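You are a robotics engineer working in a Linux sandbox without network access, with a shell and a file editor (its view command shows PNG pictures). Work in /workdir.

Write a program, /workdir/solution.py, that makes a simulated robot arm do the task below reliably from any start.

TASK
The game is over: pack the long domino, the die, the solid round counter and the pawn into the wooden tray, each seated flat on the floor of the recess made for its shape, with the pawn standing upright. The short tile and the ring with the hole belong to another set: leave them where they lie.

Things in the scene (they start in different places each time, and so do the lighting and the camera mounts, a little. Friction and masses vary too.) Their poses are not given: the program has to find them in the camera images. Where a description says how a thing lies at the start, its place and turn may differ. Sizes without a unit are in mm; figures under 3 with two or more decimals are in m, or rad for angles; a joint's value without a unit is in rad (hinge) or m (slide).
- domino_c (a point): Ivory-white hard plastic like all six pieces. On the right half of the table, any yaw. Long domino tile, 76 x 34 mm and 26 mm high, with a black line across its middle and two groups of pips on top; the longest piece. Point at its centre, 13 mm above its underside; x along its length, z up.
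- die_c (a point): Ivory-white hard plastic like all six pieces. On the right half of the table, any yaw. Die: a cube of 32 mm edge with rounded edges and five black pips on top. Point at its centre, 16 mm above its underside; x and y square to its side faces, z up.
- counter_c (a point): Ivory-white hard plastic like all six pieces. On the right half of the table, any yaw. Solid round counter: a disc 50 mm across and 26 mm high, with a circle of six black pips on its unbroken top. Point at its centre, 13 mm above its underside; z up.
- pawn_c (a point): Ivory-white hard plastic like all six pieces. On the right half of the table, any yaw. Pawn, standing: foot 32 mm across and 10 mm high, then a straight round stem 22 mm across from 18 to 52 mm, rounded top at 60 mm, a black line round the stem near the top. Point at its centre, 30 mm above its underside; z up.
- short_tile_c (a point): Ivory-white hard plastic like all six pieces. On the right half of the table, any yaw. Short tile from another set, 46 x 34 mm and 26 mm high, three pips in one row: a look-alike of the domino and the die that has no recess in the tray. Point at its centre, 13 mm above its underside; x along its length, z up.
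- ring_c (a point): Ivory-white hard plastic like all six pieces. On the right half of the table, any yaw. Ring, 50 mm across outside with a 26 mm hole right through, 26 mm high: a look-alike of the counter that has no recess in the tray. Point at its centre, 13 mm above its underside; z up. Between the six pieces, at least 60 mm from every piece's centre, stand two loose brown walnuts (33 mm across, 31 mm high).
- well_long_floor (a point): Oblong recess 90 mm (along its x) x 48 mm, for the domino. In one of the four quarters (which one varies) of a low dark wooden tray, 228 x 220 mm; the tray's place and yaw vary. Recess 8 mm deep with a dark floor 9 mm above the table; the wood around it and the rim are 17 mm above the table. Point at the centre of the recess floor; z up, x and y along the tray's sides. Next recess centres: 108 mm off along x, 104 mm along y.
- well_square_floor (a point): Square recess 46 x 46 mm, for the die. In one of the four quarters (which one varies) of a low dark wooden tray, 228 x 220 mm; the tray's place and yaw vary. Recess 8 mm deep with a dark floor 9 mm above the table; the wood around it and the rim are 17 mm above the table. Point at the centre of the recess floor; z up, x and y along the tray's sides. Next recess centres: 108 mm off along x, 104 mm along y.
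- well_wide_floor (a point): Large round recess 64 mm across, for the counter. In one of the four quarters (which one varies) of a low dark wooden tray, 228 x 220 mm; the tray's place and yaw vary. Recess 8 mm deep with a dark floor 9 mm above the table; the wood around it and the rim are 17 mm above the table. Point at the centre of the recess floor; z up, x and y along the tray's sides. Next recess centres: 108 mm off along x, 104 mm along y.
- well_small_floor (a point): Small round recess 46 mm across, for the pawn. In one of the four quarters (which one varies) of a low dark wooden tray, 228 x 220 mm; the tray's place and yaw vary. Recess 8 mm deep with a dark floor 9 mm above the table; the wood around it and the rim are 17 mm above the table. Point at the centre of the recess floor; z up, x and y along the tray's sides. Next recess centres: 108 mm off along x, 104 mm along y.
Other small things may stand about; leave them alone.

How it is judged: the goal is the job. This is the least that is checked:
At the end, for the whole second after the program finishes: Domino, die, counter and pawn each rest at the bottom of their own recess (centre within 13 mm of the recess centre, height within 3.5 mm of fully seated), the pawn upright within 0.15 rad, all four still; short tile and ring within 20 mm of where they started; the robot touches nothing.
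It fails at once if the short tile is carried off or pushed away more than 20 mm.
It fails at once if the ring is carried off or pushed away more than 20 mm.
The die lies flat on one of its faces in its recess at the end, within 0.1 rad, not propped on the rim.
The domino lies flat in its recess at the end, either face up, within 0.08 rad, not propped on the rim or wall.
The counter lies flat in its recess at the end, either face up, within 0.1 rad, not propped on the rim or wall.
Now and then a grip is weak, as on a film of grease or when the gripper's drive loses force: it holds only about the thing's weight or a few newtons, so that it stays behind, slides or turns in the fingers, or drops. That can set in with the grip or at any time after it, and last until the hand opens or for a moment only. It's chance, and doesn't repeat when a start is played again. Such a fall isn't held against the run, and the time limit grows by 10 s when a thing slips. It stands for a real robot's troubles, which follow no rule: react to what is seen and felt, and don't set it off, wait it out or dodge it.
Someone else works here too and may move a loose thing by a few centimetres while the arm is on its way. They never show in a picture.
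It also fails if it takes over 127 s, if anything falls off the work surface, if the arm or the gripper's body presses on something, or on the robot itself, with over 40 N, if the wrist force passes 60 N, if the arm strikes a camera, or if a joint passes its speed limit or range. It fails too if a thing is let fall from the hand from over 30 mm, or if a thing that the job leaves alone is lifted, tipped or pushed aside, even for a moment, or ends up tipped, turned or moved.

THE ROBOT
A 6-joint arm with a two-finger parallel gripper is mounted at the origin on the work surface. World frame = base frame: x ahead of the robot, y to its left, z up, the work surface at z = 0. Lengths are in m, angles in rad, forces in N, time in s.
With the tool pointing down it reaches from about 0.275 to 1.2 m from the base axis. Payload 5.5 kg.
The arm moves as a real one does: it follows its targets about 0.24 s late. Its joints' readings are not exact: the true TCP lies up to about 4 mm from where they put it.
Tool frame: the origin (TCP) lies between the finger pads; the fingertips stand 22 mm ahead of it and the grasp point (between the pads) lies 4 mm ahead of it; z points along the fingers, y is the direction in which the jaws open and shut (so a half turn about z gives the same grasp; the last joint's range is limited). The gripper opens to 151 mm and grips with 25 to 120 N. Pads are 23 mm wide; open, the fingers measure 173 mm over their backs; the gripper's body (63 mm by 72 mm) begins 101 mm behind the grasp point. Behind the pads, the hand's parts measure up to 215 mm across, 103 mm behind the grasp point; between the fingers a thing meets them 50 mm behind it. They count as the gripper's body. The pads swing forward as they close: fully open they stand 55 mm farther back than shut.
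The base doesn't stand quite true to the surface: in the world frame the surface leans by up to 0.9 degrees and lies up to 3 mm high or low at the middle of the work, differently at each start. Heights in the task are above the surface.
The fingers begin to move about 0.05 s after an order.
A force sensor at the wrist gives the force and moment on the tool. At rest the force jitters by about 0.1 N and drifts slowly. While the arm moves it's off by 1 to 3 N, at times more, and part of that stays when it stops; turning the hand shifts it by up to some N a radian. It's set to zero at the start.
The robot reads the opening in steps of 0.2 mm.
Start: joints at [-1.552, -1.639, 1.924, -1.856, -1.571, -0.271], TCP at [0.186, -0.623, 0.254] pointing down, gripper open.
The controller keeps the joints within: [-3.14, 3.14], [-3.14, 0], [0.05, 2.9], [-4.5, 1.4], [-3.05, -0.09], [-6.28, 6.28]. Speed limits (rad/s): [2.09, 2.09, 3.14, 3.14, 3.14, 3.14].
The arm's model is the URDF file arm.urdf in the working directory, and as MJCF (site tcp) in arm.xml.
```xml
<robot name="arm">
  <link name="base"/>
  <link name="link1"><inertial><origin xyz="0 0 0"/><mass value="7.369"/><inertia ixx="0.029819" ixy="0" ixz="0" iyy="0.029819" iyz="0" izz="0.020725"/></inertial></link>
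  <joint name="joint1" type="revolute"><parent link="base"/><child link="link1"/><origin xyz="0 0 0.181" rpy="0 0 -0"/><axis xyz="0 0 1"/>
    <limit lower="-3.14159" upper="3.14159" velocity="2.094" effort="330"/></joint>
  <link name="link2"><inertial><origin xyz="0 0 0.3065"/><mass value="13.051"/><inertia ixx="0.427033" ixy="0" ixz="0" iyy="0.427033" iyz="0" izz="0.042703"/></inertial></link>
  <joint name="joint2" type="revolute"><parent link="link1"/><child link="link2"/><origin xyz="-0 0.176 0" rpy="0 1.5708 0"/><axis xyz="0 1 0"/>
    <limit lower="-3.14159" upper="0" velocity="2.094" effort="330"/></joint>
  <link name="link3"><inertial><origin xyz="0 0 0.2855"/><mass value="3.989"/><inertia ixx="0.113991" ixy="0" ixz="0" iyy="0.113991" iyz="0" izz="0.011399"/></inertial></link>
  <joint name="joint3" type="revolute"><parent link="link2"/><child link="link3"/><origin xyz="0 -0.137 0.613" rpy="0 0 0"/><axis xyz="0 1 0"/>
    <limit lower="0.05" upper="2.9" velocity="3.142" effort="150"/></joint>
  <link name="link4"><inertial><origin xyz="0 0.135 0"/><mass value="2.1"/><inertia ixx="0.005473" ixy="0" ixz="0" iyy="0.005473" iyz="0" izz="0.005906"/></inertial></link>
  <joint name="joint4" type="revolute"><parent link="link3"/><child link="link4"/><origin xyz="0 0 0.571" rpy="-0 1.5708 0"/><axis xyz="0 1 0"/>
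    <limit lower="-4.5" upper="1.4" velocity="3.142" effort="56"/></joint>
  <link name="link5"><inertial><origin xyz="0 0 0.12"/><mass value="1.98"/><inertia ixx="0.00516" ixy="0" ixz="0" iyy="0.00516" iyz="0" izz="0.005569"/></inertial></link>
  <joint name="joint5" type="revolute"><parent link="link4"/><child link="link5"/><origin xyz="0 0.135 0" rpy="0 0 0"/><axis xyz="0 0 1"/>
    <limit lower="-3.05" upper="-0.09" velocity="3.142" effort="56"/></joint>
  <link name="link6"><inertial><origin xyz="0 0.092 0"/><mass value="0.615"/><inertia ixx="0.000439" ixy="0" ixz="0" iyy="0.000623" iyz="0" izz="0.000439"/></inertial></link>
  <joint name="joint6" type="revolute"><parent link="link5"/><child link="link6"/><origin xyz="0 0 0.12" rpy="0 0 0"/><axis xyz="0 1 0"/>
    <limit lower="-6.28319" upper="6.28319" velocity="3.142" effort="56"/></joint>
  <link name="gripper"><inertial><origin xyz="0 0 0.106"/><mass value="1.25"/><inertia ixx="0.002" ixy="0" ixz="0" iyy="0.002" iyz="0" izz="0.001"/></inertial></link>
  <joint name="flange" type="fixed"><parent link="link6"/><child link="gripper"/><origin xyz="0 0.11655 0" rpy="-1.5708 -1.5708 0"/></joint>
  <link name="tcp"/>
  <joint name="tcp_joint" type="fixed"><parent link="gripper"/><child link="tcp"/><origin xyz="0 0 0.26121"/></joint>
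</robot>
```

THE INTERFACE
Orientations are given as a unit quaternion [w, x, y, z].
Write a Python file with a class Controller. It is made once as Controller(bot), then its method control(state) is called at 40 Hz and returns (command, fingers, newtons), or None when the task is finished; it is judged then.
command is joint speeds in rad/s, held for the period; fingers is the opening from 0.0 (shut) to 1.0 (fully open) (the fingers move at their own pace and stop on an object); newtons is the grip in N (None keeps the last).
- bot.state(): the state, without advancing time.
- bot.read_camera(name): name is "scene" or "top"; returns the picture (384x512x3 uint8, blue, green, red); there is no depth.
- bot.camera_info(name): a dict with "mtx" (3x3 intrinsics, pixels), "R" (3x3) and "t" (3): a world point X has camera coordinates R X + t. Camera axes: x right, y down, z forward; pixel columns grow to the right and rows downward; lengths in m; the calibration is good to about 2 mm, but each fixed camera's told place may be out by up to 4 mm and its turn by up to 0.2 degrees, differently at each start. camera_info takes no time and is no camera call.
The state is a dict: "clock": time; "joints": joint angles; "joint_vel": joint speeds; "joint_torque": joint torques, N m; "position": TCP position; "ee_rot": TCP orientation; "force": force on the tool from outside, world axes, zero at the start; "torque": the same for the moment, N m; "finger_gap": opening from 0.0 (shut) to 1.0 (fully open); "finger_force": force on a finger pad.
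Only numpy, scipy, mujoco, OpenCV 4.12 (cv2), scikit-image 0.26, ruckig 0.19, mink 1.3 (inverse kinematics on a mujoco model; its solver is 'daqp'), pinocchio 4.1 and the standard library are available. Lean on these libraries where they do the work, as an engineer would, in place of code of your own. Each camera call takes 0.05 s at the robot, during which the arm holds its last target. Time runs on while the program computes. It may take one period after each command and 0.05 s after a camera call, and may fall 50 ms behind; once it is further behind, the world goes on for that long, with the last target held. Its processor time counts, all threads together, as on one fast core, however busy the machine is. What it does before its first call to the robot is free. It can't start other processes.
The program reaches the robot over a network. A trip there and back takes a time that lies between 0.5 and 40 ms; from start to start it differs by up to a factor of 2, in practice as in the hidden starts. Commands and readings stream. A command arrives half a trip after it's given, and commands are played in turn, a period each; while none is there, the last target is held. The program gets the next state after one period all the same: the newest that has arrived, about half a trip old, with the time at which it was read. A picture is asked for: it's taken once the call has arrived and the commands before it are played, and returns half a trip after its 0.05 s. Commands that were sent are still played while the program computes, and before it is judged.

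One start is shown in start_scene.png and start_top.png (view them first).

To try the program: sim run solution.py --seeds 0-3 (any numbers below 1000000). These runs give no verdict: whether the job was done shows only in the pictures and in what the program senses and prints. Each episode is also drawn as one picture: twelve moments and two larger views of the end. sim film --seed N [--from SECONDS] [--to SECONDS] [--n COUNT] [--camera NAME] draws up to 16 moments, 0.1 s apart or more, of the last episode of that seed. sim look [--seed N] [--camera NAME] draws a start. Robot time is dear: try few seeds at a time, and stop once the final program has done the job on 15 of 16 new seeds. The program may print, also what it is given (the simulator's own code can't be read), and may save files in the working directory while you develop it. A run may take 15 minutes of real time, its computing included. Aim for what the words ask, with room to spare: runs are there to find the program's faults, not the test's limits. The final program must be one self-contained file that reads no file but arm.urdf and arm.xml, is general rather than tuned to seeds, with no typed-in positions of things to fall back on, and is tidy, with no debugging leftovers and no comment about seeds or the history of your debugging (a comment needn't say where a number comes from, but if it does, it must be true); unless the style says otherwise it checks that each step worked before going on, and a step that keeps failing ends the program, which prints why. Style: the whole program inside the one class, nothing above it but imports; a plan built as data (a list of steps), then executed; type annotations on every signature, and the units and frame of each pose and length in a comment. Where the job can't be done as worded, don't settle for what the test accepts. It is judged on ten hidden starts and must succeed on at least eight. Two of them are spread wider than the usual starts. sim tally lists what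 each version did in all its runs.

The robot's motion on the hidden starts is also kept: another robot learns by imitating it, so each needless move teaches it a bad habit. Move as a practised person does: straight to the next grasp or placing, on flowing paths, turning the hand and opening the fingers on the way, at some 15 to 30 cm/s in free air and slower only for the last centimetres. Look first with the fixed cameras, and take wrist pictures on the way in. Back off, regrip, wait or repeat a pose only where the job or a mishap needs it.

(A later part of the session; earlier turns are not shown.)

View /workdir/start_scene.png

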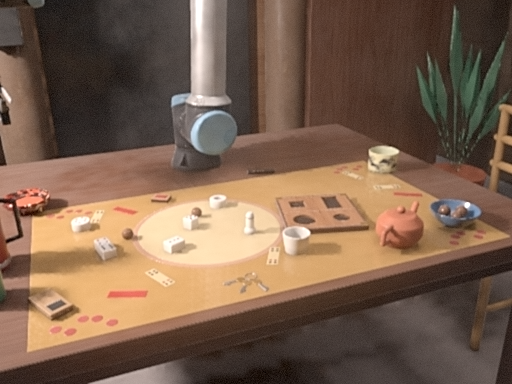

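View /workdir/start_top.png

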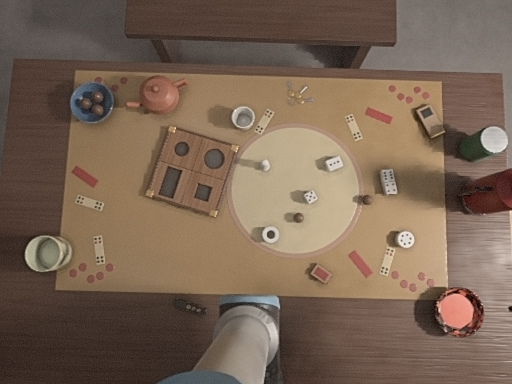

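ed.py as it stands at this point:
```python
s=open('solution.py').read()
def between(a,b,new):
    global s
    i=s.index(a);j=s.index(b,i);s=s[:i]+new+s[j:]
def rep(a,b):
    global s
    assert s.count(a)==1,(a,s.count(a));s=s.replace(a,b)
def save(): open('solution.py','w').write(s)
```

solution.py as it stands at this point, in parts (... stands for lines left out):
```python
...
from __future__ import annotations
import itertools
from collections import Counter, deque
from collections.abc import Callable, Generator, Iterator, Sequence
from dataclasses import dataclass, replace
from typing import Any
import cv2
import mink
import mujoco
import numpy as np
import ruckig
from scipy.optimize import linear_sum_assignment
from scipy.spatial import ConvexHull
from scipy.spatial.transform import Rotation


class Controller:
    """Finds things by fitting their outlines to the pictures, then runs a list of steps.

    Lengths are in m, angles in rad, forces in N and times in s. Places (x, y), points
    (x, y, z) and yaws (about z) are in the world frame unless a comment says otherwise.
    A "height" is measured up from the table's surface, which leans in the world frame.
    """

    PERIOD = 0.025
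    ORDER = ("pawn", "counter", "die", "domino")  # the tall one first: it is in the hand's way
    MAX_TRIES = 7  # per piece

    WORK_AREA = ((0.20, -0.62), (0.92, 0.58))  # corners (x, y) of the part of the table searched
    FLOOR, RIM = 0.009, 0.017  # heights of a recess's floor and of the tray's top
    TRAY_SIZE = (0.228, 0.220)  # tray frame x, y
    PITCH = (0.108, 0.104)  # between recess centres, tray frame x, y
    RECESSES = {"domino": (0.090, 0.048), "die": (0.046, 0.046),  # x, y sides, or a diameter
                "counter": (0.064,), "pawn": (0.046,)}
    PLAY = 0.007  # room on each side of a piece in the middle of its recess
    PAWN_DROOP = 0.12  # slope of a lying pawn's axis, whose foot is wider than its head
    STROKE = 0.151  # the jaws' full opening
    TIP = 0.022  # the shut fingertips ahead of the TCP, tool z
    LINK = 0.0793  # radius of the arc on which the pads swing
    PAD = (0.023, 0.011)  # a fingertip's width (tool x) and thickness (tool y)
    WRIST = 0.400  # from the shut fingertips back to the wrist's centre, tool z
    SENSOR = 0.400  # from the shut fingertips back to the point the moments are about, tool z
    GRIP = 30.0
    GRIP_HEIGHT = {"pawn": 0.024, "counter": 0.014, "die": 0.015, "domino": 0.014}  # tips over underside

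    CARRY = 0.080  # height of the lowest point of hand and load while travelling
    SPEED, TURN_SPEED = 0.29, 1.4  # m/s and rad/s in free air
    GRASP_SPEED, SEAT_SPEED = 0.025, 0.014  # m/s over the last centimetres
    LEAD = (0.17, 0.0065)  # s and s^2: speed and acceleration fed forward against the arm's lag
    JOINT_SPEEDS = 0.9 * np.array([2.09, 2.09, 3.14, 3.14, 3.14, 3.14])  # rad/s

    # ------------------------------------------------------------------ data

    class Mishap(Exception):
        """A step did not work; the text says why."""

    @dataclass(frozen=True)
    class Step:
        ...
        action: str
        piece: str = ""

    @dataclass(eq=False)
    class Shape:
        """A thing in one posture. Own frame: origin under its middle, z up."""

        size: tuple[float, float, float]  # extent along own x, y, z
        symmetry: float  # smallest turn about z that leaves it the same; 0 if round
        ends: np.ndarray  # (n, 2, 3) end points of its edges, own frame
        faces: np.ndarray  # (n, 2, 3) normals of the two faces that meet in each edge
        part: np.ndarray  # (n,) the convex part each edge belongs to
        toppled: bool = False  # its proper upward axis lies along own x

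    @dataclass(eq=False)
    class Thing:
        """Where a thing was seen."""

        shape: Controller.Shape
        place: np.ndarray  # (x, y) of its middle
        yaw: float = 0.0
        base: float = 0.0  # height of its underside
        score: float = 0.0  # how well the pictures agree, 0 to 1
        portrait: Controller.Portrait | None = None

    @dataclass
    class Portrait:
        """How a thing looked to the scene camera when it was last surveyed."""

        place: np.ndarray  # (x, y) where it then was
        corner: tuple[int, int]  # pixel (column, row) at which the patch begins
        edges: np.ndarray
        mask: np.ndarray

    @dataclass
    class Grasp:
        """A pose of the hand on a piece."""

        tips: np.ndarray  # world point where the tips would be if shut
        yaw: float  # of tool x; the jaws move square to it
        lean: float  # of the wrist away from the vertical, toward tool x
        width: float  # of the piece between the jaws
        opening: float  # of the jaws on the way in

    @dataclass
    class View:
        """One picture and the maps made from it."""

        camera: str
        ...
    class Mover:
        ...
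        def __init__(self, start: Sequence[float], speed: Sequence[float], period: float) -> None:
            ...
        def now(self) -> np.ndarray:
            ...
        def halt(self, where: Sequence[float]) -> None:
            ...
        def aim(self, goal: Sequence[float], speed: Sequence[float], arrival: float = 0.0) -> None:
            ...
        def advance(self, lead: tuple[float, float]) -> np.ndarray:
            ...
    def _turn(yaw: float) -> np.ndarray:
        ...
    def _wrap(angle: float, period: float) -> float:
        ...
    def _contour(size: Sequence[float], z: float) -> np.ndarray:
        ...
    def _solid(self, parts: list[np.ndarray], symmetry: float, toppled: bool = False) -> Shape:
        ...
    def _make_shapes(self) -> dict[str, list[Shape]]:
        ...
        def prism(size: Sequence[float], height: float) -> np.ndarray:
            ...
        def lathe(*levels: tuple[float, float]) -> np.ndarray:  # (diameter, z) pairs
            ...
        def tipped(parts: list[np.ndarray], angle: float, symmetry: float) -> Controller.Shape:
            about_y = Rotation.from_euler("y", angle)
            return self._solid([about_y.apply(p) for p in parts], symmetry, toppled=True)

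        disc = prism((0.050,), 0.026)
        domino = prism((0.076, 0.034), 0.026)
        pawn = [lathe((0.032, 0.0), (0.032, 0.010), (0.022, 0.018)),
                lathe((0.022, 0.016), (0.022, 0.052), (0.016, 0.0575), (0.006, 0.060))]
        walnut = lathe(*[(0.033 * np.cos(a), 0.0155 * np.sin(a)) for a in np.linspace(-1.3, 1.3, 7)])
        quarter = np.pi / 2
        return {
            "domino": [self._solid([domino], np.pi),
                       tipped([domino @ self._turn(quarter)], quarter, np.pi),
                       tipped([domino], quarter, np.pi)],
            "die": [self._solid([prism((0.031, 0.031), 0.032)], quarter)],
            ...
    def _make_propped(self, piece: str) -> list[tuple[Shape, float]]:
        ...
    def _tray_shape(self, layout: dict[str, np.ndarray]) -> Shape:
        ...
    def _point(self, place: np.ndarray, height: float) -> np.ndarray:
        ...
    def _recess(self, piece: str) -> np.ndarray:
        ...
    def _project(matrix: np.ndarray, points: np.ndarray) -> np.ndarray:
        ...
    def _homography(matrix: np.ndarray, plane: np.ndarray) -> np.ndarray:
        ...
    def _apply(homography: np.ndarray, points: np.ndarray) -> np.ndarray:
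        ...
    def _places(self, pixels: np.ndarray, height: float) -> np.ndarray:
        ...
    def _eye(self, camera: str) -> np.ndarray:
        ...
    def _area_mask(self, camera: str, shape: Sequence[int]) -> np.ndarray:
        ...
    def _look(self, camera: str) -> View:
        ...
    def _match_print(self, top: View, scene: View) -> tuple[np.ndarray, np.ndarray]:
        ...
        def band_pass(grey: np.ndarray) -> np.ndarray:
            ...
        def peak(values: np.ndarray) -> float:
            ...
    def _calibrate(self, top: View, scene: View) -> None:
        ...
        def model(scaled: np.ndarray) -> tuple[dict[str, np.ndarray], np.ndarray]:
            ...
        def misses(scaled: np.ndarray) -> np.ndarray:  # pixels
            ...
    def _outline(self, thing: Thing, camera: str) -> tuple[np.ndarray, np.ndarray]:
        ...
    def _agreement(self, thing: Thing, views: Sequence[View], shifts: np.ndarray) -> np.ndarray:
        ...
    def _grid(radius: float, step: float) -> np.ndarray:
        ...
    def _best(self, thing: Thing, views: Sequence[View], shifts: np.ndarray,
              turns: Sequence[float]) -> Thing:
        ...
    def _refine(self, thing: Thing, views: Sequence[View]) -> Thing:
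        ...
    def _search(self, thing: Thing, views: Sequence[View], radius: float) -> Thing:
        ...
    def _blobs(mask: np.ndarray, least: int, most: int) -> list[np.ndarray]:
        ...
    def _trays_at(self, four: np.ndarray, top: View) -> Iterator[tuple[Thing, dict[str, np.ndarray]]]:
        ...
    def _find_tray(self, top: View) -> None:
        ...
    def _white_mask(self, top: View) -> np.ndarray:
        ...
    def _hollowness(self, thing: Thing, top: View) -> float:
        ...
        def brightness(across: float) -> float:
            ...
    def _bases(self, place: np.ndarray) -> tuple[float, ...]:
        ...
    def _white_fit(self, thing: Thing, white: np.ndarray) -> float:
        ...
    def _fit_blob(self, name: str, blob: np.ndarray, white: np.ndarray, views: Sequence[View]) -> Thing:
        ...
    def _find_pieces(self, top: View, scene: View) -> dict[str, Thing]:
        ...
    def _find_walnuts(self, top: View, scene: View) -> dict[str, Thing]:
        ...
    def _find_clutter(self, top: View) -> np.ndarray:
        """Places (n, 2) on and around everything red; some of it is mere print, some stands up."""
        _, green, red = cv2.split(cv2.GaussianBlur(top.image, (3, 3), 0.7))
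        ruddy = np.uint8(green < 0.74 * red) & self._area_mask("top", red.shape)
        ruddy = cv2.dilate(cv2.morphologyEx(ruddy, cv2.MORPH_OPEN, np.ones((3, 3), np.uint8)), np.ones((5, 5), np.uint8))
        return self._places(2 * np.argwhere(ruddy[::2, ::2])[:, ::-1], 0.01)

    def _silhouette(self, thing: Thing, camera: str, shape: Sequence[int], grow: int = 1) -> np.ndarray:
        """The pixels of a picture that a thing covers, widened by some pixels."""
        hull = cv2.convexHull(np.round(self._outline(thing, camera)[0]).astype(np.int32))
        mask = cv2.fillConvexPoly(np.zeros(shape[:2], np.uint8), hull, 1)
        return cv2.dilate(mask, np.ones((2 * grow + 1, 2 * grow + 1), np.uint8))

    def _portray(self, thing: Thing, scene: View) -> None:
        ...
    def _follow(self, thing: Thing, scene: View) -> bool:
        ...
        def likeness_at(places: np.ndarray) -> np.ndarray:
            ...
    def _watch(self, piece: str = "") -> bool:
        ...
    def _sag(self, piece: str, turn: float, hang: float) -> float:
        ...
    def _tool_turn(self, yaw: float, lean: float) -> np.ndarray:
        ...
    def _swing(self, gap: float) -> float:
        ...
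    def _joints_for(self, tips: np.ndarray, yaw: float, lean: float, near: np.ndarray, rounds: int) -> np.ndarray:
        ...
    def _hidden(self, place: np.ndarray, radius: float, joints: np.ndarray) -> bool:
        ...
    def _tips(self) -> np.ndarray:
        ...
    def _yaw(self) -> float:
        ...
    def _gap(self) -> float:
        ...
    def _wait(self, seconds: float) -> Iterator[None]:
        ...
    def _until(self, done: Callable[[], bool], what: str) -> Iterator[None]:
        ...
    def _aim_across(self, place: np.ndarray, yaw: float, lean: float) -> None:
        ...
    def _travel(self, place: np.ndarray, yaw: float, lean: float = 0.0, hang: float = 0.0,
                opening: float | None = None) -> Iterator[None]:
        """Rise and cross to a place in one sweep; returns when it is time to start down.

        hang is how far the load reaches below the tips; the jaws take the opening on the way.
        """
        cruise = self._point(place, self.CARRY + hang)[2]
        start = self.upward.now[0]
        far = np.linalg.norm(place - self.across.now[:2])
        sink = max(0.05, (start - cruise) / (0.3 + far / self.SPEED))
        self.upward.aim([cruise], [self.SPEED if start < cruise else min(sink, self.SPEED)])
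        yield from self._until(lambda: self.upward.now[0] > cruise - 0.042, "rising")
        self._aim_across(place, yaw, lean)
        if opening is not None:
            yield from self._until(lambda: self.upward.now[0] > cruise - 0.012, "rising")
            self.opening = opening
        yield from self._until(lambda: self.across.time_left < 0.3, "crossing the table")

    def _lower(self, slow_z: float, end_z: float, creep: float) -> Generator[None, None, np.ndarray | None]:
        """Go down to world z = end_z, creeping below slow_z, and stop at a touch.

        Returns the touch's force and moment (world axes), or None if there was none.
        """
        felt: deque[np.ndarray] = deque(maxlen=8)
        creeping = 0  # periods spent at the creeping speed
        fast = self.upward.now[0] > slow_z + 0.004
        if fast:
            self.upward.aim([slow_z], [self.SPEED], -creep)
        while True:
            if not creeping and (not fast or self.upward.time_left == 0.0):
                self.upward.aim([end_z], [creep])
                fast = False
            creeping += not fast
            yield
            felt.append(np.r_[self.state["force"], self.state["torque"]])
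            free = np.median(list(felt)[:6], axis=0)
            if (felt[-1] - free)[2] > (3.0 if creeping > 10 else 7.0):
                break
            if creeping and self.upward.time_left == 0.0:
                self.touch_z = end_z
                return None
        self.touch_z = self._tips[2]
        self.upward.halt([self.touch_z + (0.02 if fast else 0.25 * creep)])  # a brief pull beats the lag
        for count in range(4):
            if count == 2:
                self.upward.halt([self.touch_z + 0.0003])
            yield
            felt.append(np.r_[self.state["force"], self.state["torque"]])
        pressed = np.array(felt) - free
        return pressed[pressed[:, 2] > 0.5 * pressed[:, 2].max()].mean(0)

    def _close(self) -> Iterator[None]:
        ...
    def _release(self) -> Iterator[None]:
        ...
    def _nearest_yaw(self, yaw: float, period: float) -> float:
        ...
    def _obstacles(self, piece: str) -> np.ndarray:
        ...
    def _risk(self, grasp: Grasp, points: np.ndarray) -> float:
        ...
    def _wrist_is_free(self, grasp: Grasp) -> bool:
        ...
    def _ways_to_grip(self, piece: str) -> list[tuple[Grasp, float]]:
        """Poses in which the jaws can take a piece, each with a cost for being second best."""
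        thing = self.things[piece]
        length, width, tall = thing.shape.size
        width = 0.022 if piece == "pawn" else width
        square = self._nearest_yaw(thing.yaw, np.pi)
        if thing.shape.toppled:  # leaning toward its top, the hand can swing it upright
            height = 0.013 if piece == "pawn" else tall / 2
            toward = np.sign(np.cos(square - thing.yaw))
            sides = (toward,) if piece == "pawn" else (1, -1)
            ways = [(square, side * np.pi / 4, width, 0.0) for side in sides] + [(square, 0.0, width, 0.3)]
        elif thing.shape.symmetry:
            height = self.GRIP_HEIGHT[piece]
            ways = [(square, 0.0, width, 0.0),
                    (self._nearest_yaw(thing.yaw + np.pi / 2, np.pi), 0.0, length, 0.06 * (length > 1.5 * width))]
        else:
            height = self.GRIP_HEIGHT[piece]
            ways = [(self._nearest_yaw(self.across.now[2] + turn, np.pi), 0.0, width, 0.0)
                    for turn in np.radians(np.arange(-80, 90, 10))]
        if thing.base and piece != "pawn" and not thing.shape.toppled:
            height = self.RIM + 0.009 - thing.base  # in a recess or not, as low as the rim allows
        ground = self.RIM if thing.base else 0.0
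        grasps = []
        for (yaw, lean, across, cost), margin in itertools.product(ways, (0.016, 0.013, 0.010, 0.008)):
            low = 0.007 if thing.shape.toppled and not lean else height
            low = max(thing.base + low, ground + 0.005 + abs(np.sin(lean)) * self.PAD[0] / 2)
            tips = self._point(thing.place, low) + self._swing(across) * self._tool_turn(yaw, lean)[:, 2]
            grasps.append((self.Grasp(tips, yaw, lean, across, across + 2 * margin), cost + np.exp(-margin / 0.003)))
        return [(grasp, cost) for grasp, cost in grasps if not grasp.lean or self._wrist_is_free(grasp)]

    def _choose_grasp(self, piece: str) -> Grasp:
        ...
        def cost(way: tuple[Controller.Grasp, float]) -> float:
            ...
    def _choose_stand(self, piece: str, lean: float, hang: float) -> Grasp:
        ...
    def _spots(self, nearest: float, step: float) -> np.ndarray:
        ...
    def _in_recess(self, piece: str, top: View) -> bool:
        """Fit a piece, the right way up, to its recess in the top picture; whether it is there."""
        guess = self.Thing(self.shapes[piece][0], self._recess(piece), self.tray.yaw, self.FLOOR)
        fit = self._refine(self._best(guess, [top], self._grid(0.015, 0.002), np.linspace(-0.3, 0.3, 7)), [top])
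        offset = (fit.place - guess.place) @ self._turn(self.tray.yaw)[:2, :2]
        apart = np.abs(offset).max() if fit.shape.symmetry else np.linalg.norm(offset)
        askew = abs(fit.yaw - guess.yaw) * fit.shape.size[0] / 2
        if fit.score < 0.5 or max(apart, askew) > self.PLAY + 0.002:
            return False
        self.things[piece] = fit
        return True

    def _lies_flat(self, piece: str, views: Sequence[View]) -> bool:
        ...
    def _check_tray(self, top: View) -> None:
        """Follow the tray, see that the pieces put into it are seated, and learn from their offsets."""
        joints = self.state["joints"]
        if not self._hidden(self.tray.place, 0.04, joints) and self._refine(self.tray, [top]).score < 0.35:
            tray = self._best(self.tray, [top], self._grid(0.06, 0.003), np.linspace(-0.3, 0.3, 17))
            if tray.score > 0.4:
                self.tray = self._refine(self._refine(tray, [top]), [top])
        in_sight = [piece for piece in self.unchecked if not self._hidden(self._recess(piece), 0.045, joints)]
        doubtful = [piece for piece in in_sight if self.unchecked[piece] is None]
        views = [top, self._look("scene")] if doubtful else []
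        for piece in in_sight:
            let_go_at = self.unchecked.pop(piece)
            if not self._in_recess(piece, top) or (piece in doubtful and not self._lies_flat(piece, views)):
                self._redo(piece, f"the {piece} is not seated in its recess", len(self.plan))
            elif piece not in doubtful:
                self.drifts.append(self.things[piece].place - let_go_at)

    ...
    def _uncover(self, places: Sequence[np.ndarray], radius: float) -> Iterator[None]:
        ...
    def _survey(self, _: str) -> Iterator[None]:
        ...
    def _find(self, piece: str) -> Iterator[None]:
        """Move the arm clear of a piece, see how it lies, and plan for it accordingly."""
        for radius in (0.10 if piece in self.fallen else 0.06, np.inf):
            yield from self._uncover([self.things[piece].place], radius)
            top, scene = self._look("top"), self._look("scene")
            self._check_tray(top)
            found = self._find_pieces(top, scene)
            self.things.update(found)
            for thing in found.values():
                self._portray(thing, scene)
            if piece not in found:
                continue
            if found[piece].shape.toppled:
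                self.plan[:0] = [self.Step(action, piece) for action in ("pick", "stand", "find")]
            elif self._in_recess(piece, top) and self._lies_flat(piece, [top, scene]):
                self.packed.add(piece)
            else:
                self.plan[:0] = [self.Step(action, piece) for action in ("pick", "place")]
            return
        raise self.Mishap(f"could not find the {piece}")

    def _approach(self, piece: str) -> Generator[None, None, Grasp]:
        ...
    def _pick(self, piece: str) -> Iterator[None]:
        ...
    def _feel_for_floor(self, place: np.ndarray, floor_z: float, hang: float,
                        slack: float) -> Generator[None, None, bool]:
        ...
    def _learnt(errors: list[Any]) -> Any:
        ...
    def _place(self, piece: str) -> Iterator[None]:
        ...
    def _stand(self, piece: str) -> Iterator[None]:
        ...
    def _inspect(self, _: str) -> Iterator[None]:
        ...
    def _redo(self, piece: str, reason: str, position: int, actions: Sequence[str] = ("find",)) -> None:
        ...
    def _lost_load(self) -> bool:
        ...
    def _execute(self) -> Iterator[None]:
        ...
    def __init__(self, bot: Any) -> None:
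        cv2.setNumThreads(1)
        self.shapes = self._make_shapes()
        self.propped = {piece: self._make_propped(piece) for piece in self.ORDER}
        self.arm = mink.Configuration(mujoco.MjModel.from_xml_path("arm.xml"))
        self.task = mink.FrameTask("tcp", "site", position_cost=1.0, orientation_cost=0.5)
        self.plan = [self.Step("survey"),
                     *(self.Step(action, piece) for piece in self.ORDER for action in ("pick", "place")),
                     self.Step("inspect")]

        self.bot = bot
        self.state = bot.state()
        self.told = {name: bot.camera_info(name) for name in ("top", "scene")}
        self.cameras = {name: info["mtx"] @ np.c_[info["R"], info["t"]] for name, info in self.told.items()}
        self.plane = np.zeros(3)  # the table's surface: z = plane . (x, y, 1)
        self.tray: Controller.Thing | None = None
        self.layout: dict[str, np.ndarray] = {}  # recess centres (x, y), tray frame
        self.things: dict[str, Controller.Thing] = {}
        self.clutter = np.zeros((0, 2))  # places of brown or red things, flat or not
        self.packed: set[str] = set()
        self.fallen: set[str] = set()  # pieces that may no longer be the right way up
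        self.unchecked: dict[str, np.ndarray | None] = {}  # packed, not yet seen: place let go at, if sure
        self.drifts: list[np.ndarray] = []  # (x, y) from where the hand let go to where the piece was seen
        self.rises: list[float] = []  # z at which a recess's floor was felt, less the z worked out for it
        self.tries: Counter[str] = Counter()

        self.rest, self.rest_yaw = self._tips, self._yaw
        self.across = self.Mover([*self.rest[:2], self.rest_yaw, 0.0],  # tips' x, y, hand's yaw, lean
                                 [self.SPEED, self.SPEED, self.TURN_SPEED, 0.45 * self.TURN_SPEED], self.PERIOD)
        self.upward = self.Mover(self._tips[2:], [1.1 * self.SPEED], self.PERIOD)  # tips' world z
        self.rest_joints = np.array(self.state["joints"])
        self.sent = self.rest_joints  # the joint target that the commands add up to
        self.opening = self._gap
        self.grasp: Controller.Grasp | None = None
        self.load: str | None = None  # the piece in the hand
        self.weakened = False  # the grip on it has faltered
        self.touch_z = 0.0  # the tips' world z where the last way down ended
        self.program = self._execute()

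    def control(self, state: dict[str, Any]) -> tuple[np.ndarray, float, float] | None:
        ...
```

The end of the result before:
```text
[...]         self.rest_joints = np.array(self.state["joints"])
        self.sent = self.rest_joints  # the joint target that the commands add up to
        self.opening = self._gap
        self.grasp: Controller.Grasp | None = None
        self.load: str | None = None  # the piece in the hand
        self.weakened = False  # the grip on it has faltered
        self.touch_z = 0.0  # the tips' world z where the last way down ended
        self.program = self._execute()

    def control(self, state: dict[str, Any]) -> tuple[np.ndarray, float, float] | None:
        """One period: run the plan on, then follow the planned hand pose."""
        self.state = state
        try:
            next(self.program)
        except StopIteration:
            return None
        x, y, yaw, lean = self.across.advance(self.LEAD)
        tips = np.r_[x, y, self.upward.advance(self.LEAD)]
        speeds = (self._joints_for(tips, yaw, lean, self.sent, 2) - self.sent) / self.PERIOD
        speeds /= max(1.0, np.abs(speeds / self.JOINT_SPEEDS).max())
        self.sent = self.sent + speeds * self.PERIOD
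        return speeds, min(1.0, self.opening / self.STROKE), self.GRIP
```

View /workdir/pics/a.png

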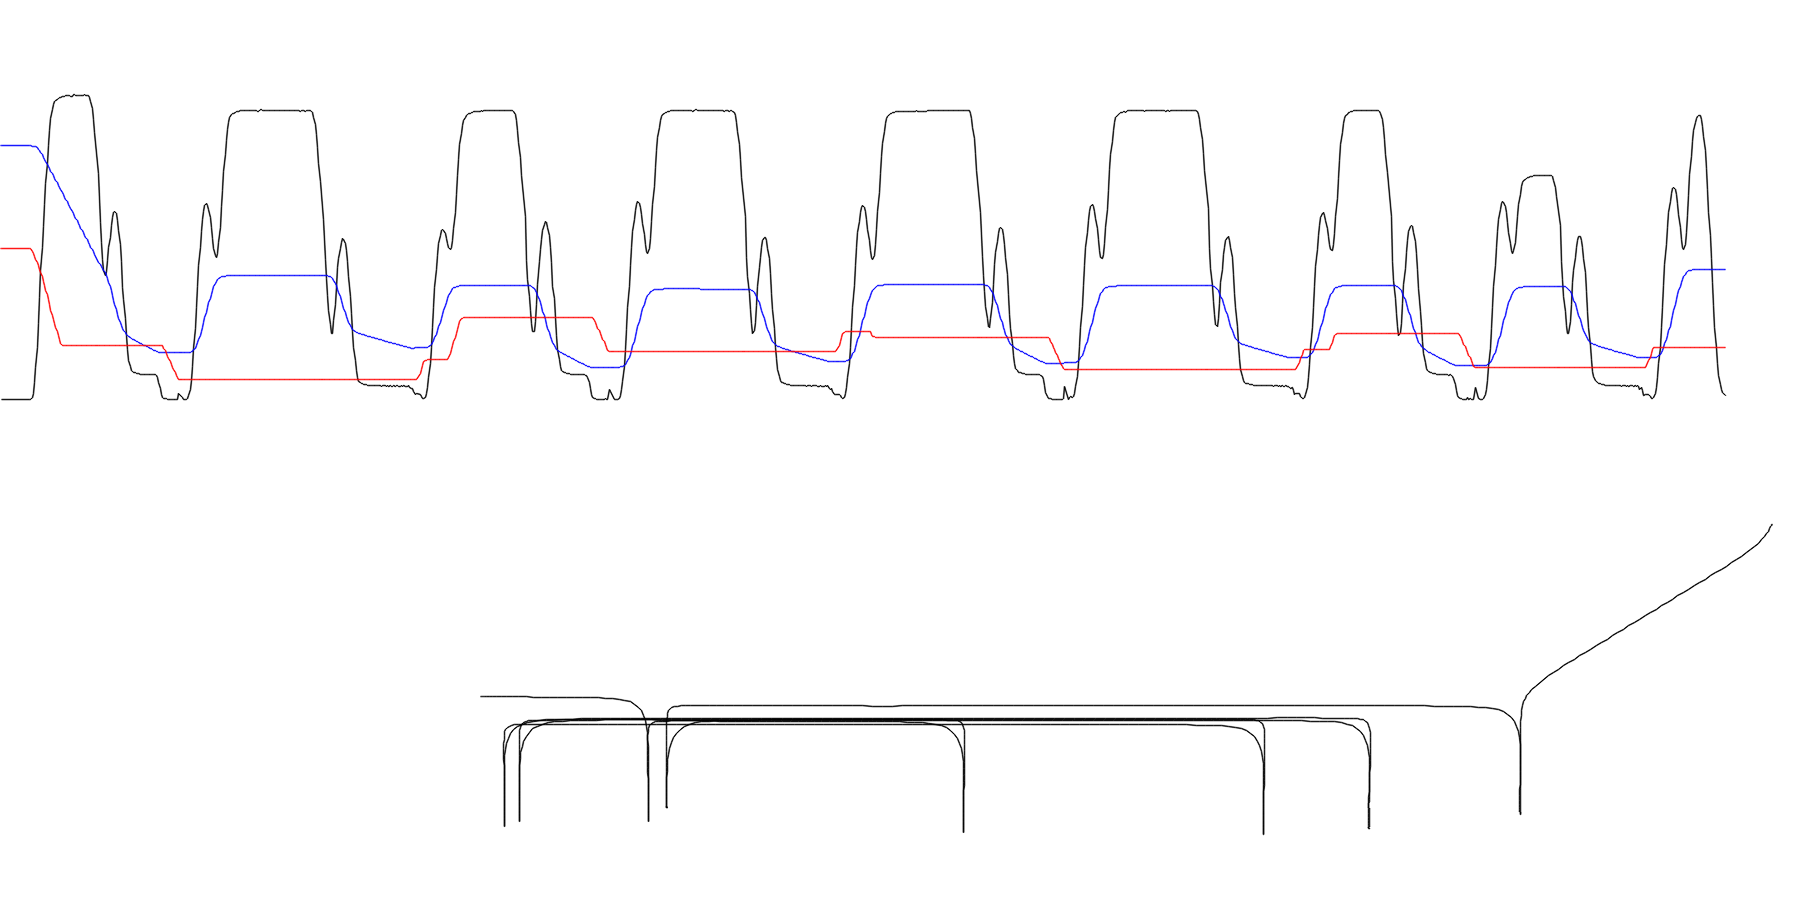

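```bash
cd /workdir; python - <<'E'
from ed import *
rep("self.across.time_left < 0.3,","self.across.time_left < 0.44,")
rep('''        pressed = np.array(felt) - free
''','''        if fast:  # the sensor is not to be trusted at speed: feel again, slowly
            self.upward.aim([self.touch_z + 0.003], [creep])
            yield from self._wait(0.4)
            return (yield from self._lower(np.inf, end_z, creep))
        pressed = np.array(felt) - free
''')
rep("            elif self._in_recess(piece, top) and self._lies_flat(piece, [top, scene]):","""            elif (np.linalg.norm(found[piece].place - self._recess(piece)) < 2 * self.PLAY
                  and self._in_recess(piece, top) and self._lies_flat(piece, [top, scene])):""")
rep("fit.score < 0.5 or max","fit.score < 0.53 or max")
between("    PERIOD = 0.025","    # ------------------------------------------------------------------ data",'''    PERIOD = 0.025  # s
    ORDER = ("pawn", "counter", "die", "domino")  # the tall one first: it is in the hand's way
    MAX_TRIES = 7  # per piece

    WORK_AREA = ((0.20, -0.62), (0.92, 0.58))  # m, world (x, y): corners of the area searched
    FLOOR, RIM = 0.009, 0.017  # m above the table: a recess's floor and the tray's top
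    TRAY_SIZE = (0.228, 0.220)  # m, tray frame x, y
    PITCH = (0.108, 0.104)  # m, tray frame x, y: between recess centres
    RECESSES = {"domino": (0.090, 0.048), "die": (0.046, 0.046),  # m, tray frame x, y, or a diameter
                "counter": (0.064,), "pawn": (0.046,)}
    PLAY = 0.007  # m of room on each side of a piece in the middle of its recess
    PAWN_DROOP = 0.12  # rad: slope of a lying pawn, whose foot is wider than its head

    STROKE = 0.151  # m, tool y: the jaws' full opening
    TIP = 0.022  # m, tool z: from the TCP to the shut fingertips ("the tips")
    LINK = 0.0793  # m: radius of the arc on which the pads swing
    PAD = (0.023, 0.011)  # m, tool x, y: a fingertip's width and thickness
    WRIST = 0.400  # m, tool z: from the tips back to the wrist's centre
    SENSOR = 0.400  # m, tool z: roughly, from the tips back to the point the moments are about
    GRIP = 30.0  # N
    GRIP_HEIGHT = {"pawn": 0.024, "counter": 0.014,  # m from a piece's underside up to the fingertips
                   "die": 0.015, "domino": 0.014}

    CARRY = 0.080  # m above the table: the lowest point of hand and load while travelling
    SPEED, TURN_SPEED = 0.29, 1.4  # m/s and rad/s in free air
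    GRASP_SPEED, SEAT_SPEED = 0.025, 0.014  # m/s over the last centimetres
    LEAD = (0.17, 0.0065)  # s and s^2: speed and acceleration fed forward against the arm's lag
    JOINT_SPEEDS = 0.9 * np.array([2.09, 2.09, 3.14, 3.14, 3.14, 3.14])  # rad/s

''')
for a,b in [("# extent along own x, y, z","# m, own frame: extent along x, y, z"),("# smallest turn about z that","# rad: smallest turn about z that"),
("# (n, 2, 3) end points of its edges, own frame","# (n, 2, 3) m, own frame: end points of its edges"),("# (n, 2, 3) normals of the two faces that meet in each edge","# (n, 2, 3) own frame: normals of the two faces that meet in each edge"),
("# (x, y) of its middle","# m, world (x, y) of its middle"),("        yaw: float = 0.0\n","        yaw: float = 0.0  # rad about world z\n"),("# height of its underside","# m above the table: its underside"),
("# (x, y) where it then was","# m, world (x, y) where it then was"),("# world point where the tips would be if shut","# m, world (x, y, z) where the fingertips would be if shut"),
("# of tool x; the jaws","# rad about world z, of tool x; the jaws"),("# of the wrist away","# rad: tilt of the wrist away"),("# of the piece between the jaws","# m, tool y: the piece between the jaws"),("# of the jaws on the way in","# m, tool y: the jaws on the way in"),
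("# the table's surface: z","# the table's surface, m, world: z"),("# recess centres (x, y), tray frame","# m, tray frame (x, y) of the recess centres"),("# places of brown or red things, flat or not","# m, world (x, y) of red things, flat or not"),
("        self.unchecked: dict[str, np.ndarray | None] = {}  # packed, not yet seen: place let go at, if sure\n","        # Packed but not yet looked at: world (x, y) in m where it was let go, or None if in doubt.\n        self.unchecked: dict[str, np.ndarray | None] = {}\n"),
("# (x, y) from where the hand let go to where the piece was seen","# m, world (x, y): where a piece was seen, less where it was let go"),("# z at which a recess's floor was felt, less the z worked out for it","# m, world z: where a floor was felt, less where it was worked out to be"),
("self.rest, self.rest_yaw = self._tips, self._yaw\n","self.rest, self.rest_yaw = self._tips, self._yaw  # m and rad, world: the hand's start pose\n"),
("# tips' x, y, hand's yaw, lean","# m, rad, world: tips' x, y, yaw, lean"),("# tips' world z\n","# m, world z of the tips\n"),("# the joint target that","# rad: the joint target that"),("        self.opening = self._gap\n        self.grasp:","        self.opening = self._gap  # m: the jaws' commanded opening\n        self.grasp:"),("# the tips' world z where","# m, world z of the tips where"),
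('0.032)], quarter)],','0.032)], quarter)],  # rounded: looks narrower'),
("self.rest_joints = np.array(self.state[\"joints\"])\n","self.rest_joints = np.array(self.state[\"joints\"])  # rad\n"),
('''def _silhouette(self, thing: Thing, camera''','''def _silhouette(self, thing: Thing, camera'''),
]: rep(a,b)
rep('''        return [name''' if False else '''"""Finds things by fitting their outlines to the pictures, then runs a list of steps.
''','''"""Finds things by fitting their outlines to the pictures, then runs a list of steps.

    Each step is a generator that is resumed once per control period and raises Mishap if its
    check fails; the plan is then amended, a limited number of times.
''')
save()
E
awk 'length>120{print FILENAME": "FNR}' solution.py; python -m pyflakes solution.py 2>&1 | head; python - <<'E'
import ast
t=ast.parse(open('/workdir/solution.py').read())
print([type(n).__name__ for n in t.body if not isinstance(n,(ast.Import,ast.ImportFrom))])
for n in ast.walk(t):
    if isinstance(n,ast.FunctionDef):
        if n.returns is None or any(a.annotation is None and a.arg!='self' for a in n.args.args): print('unannotated',n.name)
        if open('/workdir/solution.py').read().count(n.name)<2: print('unused',n.name)
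E
cat > inj_drop.py <<'E'

class Controller(Controller):
    # low drop on the move: let go 22 mm above the surface while travelling sideways
    def _place(s,piece):
        s.done=getattr(s,'done',set())
        if piece in s.done or piece=='counter':
            yield from super()._place(piece);return
        s.done.add(piece);hang=s.GRIP_HEIGHT[piece]
        p=s._recess(piece)+np.array([.012,-.02])
        yield from s._travel(p,s.grasp.yaw+.5,hang=hang)
        yield from s._lower(s._point(p,.05+hang)[2],s._point(p,.034+hang)[2],.03)
        s.load=None;s.opening=s._gap+.03
        yield from s._wait(.5)
        s.things[piece]=s.Thing(s.things[piece].shape,p);s.fallen.add(piece);s.unchecked.update(dict.fromkeys(s.packed))
        raise s.Mishap('INJECTED drop '+piece)
E
python mk.py inj_drop.py; sim run dev.py --seeds 20-21 | cut -c1-190
```

```text
solution.py: 563
['Expr', 'ClassDef']
seed 20: ran (61.43 s, 2.6 s of it while the program computed)
  peaks (forces smoothed over 0.04 s; joint_speed as a share of its limit): {'wrist_N': 35.5, 'joint_speed': 0.44}; upsets: ['domino was moved 26 mm at 2.4 s']
  printed:
      0.0 grasp pawn [ 0.383 -0.246  0.025] yaw -1.46 lean 0.00 0.022 0.054
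    7.8 s: INJECTED drop pawn
      found {'pawn': ([0.661, 0.193], 0.0, 0.017, 0, np.float64(0.61))}
      9.2 grasp pawn [0.661 0.193 0.04 ] yaw -0.96 lean 0.00 0.022 0.054
      13.2 sag 8
      15.8 touch pawn -0.0 [-5.28 -0.91 17.59 -0.3   2.23 -0.  ] [0.65   0.2125]
      15.9 grasp counter [ 0.522 -0.373  0.014] yaw -0.96 lean 0.00 0.05 0.082
      20.1 seat pawn [-3.  -2.6] yaw 0.0 score 0.81 True False
           flat 0.66 propped 0.45
      22.8 sag -0
      25.0 touch counter -2.7 [-7.67 -0.83 23.51 -0.24  3.03 -0.02] [0.542  0.2103]
      25.2 grasp die [ 0.436 -0.137  0.014] yaw -0.36 lean 0.00 0.031 0.063
      28.6 seat counter [-3.  -2.3] yaw 0.0 score 0.88 True True
           flat 0.70 propped 0.56
    31.7 s: INJECTED drop die
      33.2 seat counter [-3.  -2.3] yaw 0.0 score 0.88 True False
           flat 0.68 propped 0.55
      33.2 seat pawn [-3.  -2.7] yaw 0.0 score 0.81 True False
           flat 0.65 propped 0.44
      found {'die': ([0.556, 0.084], 0.15, 0.017, 0, np.float64(0.53))}
      33.2 grasp die [0.556 0.084 0.025] yaw 0.15 lean 0.00 0.031 0.063
      36.7 sag 8
      39.2 touch die 1.0 [-16.5    1.81  32.45   0.01   6.41  -0.4 ] [0.5441 0.1063]
      39.3 grasp domino [ 0.611 -0.172  0.015] yaw 1.04 lean 0.00 0.034 0.066
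      42.5 seat counter [-3.  -2.3] yaw 0.0 score 0.88 True False
           flat 0.68 propped 0.54
      42.5 seat pawn [-3.3 -2. ] yaw 0.0 score 0.79 True False
           flat 0.64 propped 0.40
      42.5 seat die [ 0.  -2.7] yaw 1.5 score 0.77 True False
           flat 0.56 propped 0.49
    45.8 s: INJECTED drop domino
      found {'domino': ([0.664, 0.095], 1.73, 0.017, 0, np.float64(0.54))}
      47.2 grasp domino [0.664 0.095 0.025] yaw 1.73 lean 0.00 0.034 0.066
    50.6 s: the domino slipped out of the jaws
      found {'domino': ([0.659, 0.094], 1.75, 0.017, 0, np.float64(0.53))}
      51.8 grasp domino [0.659 0.094 0.025] yaw 1.75 lean 0.00 0.034 0.066
      56.2 sag -6
      58.0 touch domino 7.1 [-1.98  0.54  8.8   0.26  1.09 -0.02] [0.6521 0.1086]
      59.8 seat counter [-3.  -2.3] yaw 0.0 score 0.88 True False
           flat 0.68 propped 0.55
      59.8 seat die [ 0.  -2.6] yaw 1.1 score 0.76 True False
           flat 0.56 propped 0.50
      59.8 seat pawn [-2.7 -2.3] yaw 0.0 score 0.82 True False
           flat 0.66 propped 0.44
      59.8 seat domino [-4.  -2.3] yaw -0.5 score 0.80 True False
           flat 0.62 propped 0.51
    All four pieces are seated in the tray.
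    r1799222374.219.pkl
seed 21: ran (57.68 s, 2.54 s of it while the program computed)
  peaks (forces smoothed over 0.04 s; joint_speed as a share of its limit): {'wrist_N': 20.35, 'joint_speed': 0.34}
  printed:
      0.0 grasp pawn [ 0.497 -0.324  0.027] yaw -1.63 lean 0.00 0.022 0.054
    8.2 s: INJECTED drop pawn
      found {'pawn': ([0.581, 0.32], 0.0, 0.017, 0, np.float64(0.53))}
      9.6 grasp pawn [0.581 0.32  0.041] yaw -1.13 lean 0.00 0.022 0.054
      13.5 sag 8
      16.1 touch pawn -0.0 [-4.2  -1.41 16.35 -0.71  1.99 -0.03] [0.572  0.3432]
      16.2 grasp counter [ 0.573 -0.175  0.012] yaw -1.13 lean 0.00 0.05 0.082
      20.2 seat pawn [-0.3  1. ] yaw 0.0 score 0.70 True False
           flat 0.57 propped 0.45
      22.8 sag 4
      24.6 touch counter -1.6 [-5.42 -2.48 20.44 -1.11  2.36 -0.03] [0.4685 0.374 ]
      24.8 grasp die [ 0.424 -0.156  0.017] yaw -1.40 lean 0.00 0.031 0.063
      28.8 seat counter [0.7 0. ] yaw 0.0 score 0.84 True False
    32.4 s: INJECTED drop die
      33.8 seat counter [ 0.4 -0.3] yaw 0.0 score 0.83 True False
           flat 0.55 propped 0.49
      33.8 seat pawn [0.  0.3] yaw 0.0 score 0.75 True False
           flat 0.61 propped 0.50
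      found {'die': ([0.45, 0.253], 0.74, 0.017, 0, np.float64(0.47))}
      33.8 grasp die [0.45  0.253 0.027] yaw -0.83 lean 0.00 0.031 0.063
      37.6 sag 4
      39.5 touch die 5.3 [-3.54 -0.36 15.66 -0.33  1.13 -0.02] [0.4383 0.2743]
      39.6 grasp domino [0.495 0.004 0.015] yaw -0.94 lean 0.00 0.034 0.066
      42.8 seat counter [1.  0.7] yaw 0.0 score 0.77 True True
           flat 0.50 propped 0.49
    42.8 s: the counter is not seated in its recess
      42.8 seat pawn [0.3 0. ] yaw 0.0 score 0.77 True True
           flat 0.63 propped 0.55
      42.8 seat die [0.  0.7] yaw 0.0 score 0.71 True True
           flat 0.52 propped 0.47
    45.9 s: INJECTED drop domino
      47.2 seat pawn [ 0.  -0.3] yaw 0.0 score 0.75 True False
           flat 0.60 propped 0.50
      found {'domino': ([0.554, 0.228], 2.73, 0.017, 0, np.float64(0.51))}
      47.2 grasp domino [0.554 0.228 0.025] yaw -0.41 lean 0.00 0.034 0.066
      50.7 sag 6
      52.6 touch domino 8.1 [ 1.34 -0.78  5.18 -0.12 -0.26  0.  ] [0.5419 0.2435]
      54.1 seat die [0.  0.7] yaw 0.0 score 0.71 True False
           flat 0.43 propped 0.42
    54.1 s: the die is not seated in its recess
      found {'counter': ([0.469, 0.373], 0.0, 0.009, 0, np.float64(0.49)), 'die': ([0.438, 0.274], 1.23, 0.009, 0, np.float64(0.4))}
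      54.1 seat counter [ 0.7 -0.3] yaw 0.0 score 0.83 True False
           flat 0.54 propped 0.49
      55.2 seat pawn [0.  0.3] yaw 0.0 score 0.76 True False
           flat 0.60 propped 0.50
      found {'die': ([0.438, 0.274], 1.21, 0.009, 0, np.float64(0.52))}
      55.2 seat die [0.  0.7] yaw 0.0 score 0.71 True False
           flat 0.53 propped 0.51
      56.2 seat domino [-0.3 -1. ] yaw -0.9 score 0.75 True False
           flat 0.60 propped 0.47
    All four pieces are seated in the tray.
    r1799222374.238.pkl
seed 20 drawn, picture: /workdir/pics/film_110_20.png
seed 21 drawn, picture: /workdir/pics/film_110_21.png
2 run
```

```bash
cd /workdir; python - <<'E'
from ed import *
rep("height = self.RIM + 0.009 - thing.base  # in a recess or not, as low as the rim allows","height = max(0.012, self.RIM + 0.009 - thing.base)  # low, but clear of the rim")
rep('''            let_go_at = self.unchecked.pop(piece)
            if not self._in_recess(piece, top) or (piece in doubtful and not self._lies_flat(piece, views)):
''','''            let_go_at, before = self.unchecked.pop(piece), self.things[piece]
            seated = self._in_recess(piece, top)
            unmoved = before.score > 0 and np.linalg.norm(self.things[piece].place - before.place) < 0.0015
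            if not seated or (piece in doubtful and not unmoved and not self._lies_flat(piece, views)):
''')
rep("# how well the pictures agree, 0 to 1","# how well the pictures agree, up to 1; 0 if not yet seen there")
rep('''        ruddy = cv2.dilate(cv2.morphologyEx(ruddy, cv2.MORPH_OPEN, np.ones((3, 3), np.uint8)), np.ones((5, 5), np.uint8))
''','''        ruddy = cv2.morphologyEx(ruddy, cv2.MORPH_OPEN, np.ones((3, 3), np.uint8))
        ruddy = cv2.dilate(ruddy, np.ones((5, 5), np.uint8))
''')
save()
E
md5sum solution.py; sim run solution.py --seeds 1000-1007
```

```text
dc23ddab25a50ed800557f87ecd8e987  solution.py
seed 1000: ran (34.31 s, 0.39 s of it while the program computed)
  peaks (forces smoothed over 0.04 s; joint_speed as a share of its limit): {'wrist_N': 30.59, 'joint_speed': 0.52}; upsets: ['domino was moved 30 mm at 2.4 s']
  printed:
    All four pieces are seated in the tray.
seed 1001: ran (30.92 s, 0.39 s of it while the program computed)
  peaks (forces smoothed over 0.04 s; joint_speed as a share of its limit): {'wrist_N': 20.96, 'joint_speed': 0.53}; upsets: ['domino was moved 31 mm at 4.8 s']
  printed:
    All four pieces are seated in the tray.
seed 1002: ran (35.23 s, 0.39 s of it while the program computed)
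  peaks (forces smoothed over 0.04 s; joint_speed as a share of its limit): {'wrist_N': 18.06, 'joint_speed': 0.31}
  printed:
    All four pieces are seated in the tray.
seed 1003: ran (35.55 s, 0.42 s of it while the program computed)
  peaks (forces smoothed over 0.04 s; joint_speed as a share of its limit): {'wrist_N': 22.58, 'joint_speed': 0.28}; upsets: ['domino was moved 34 mm at 2.5 s']
  printed:
    All four pieces are seated in the tray.
seed 1004: ran (33.83 s, 0.43 s of it while the program computed)
  peaks (forces smoothed over 0.04 s; joint_speed as a share of its limit): {'wrist_N': 16.23, 'joint_speed': 0.37}; upsets: ['domino was moved 32 mm at 1.3 s']
  printed:
    All four pieces are seated in the tray.
seed 1005: ran (33.88 s, 0.41 s of it while the program computed)
  peaks (forces smoothed over 0.04 s; joint_speed as a share of its limit): {'wrist_N': 16.47, 'joint_speed': 0.52}
  printed:
    All four pieces are seated in the tray.
seed 1006: ran (38.47 s, 0.48 s of it while the program computed)
  peaks (forces smoothed over 0.04 s; joint_speed as a share of its limit): {'wrist_N': 22.47, 'joint_speed': 0.44}; upsets: ['domino was moved 27 mm at 4.6 s']
  printed:
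    11.9 s: the counter stayed behind
    All four pieces are seated in the tray.
seed 1007: ran (36.93 s, 0.39 s of it while the program computed)
  peaks (forces smoothed over 0.04 s; joint_speed as a share of its limit): {'wrist_N': 20.08, 'joint_speed': 0.34}; upsets: ['domino was moved 19 mm at 1.7 s']
  printed:
    All four pieces are seated in the tray.
seed 1000 drawn, picture: /workdir/pics/film_118_1000.png
seed 1001 drawn, picture: /workdir/pics/film_118_1001.png
seed 1002 drawn, picture: /workdir/pics/film_118_1002.png
seed 1003 drawn, picture: /workdir/pics/film_118_1003.png
seed 1004 drawn, picture: /workdir/pics/film_118_1004.png
seed 1005 drawn, picture: /workdir/pics/film_118_1005.png
seed 1006 drawn, picture: /workdir/pics/film_118_1006.png
seed 1007 drawn, picture: /workdir/pics/film_118_1007.png
8 run
```

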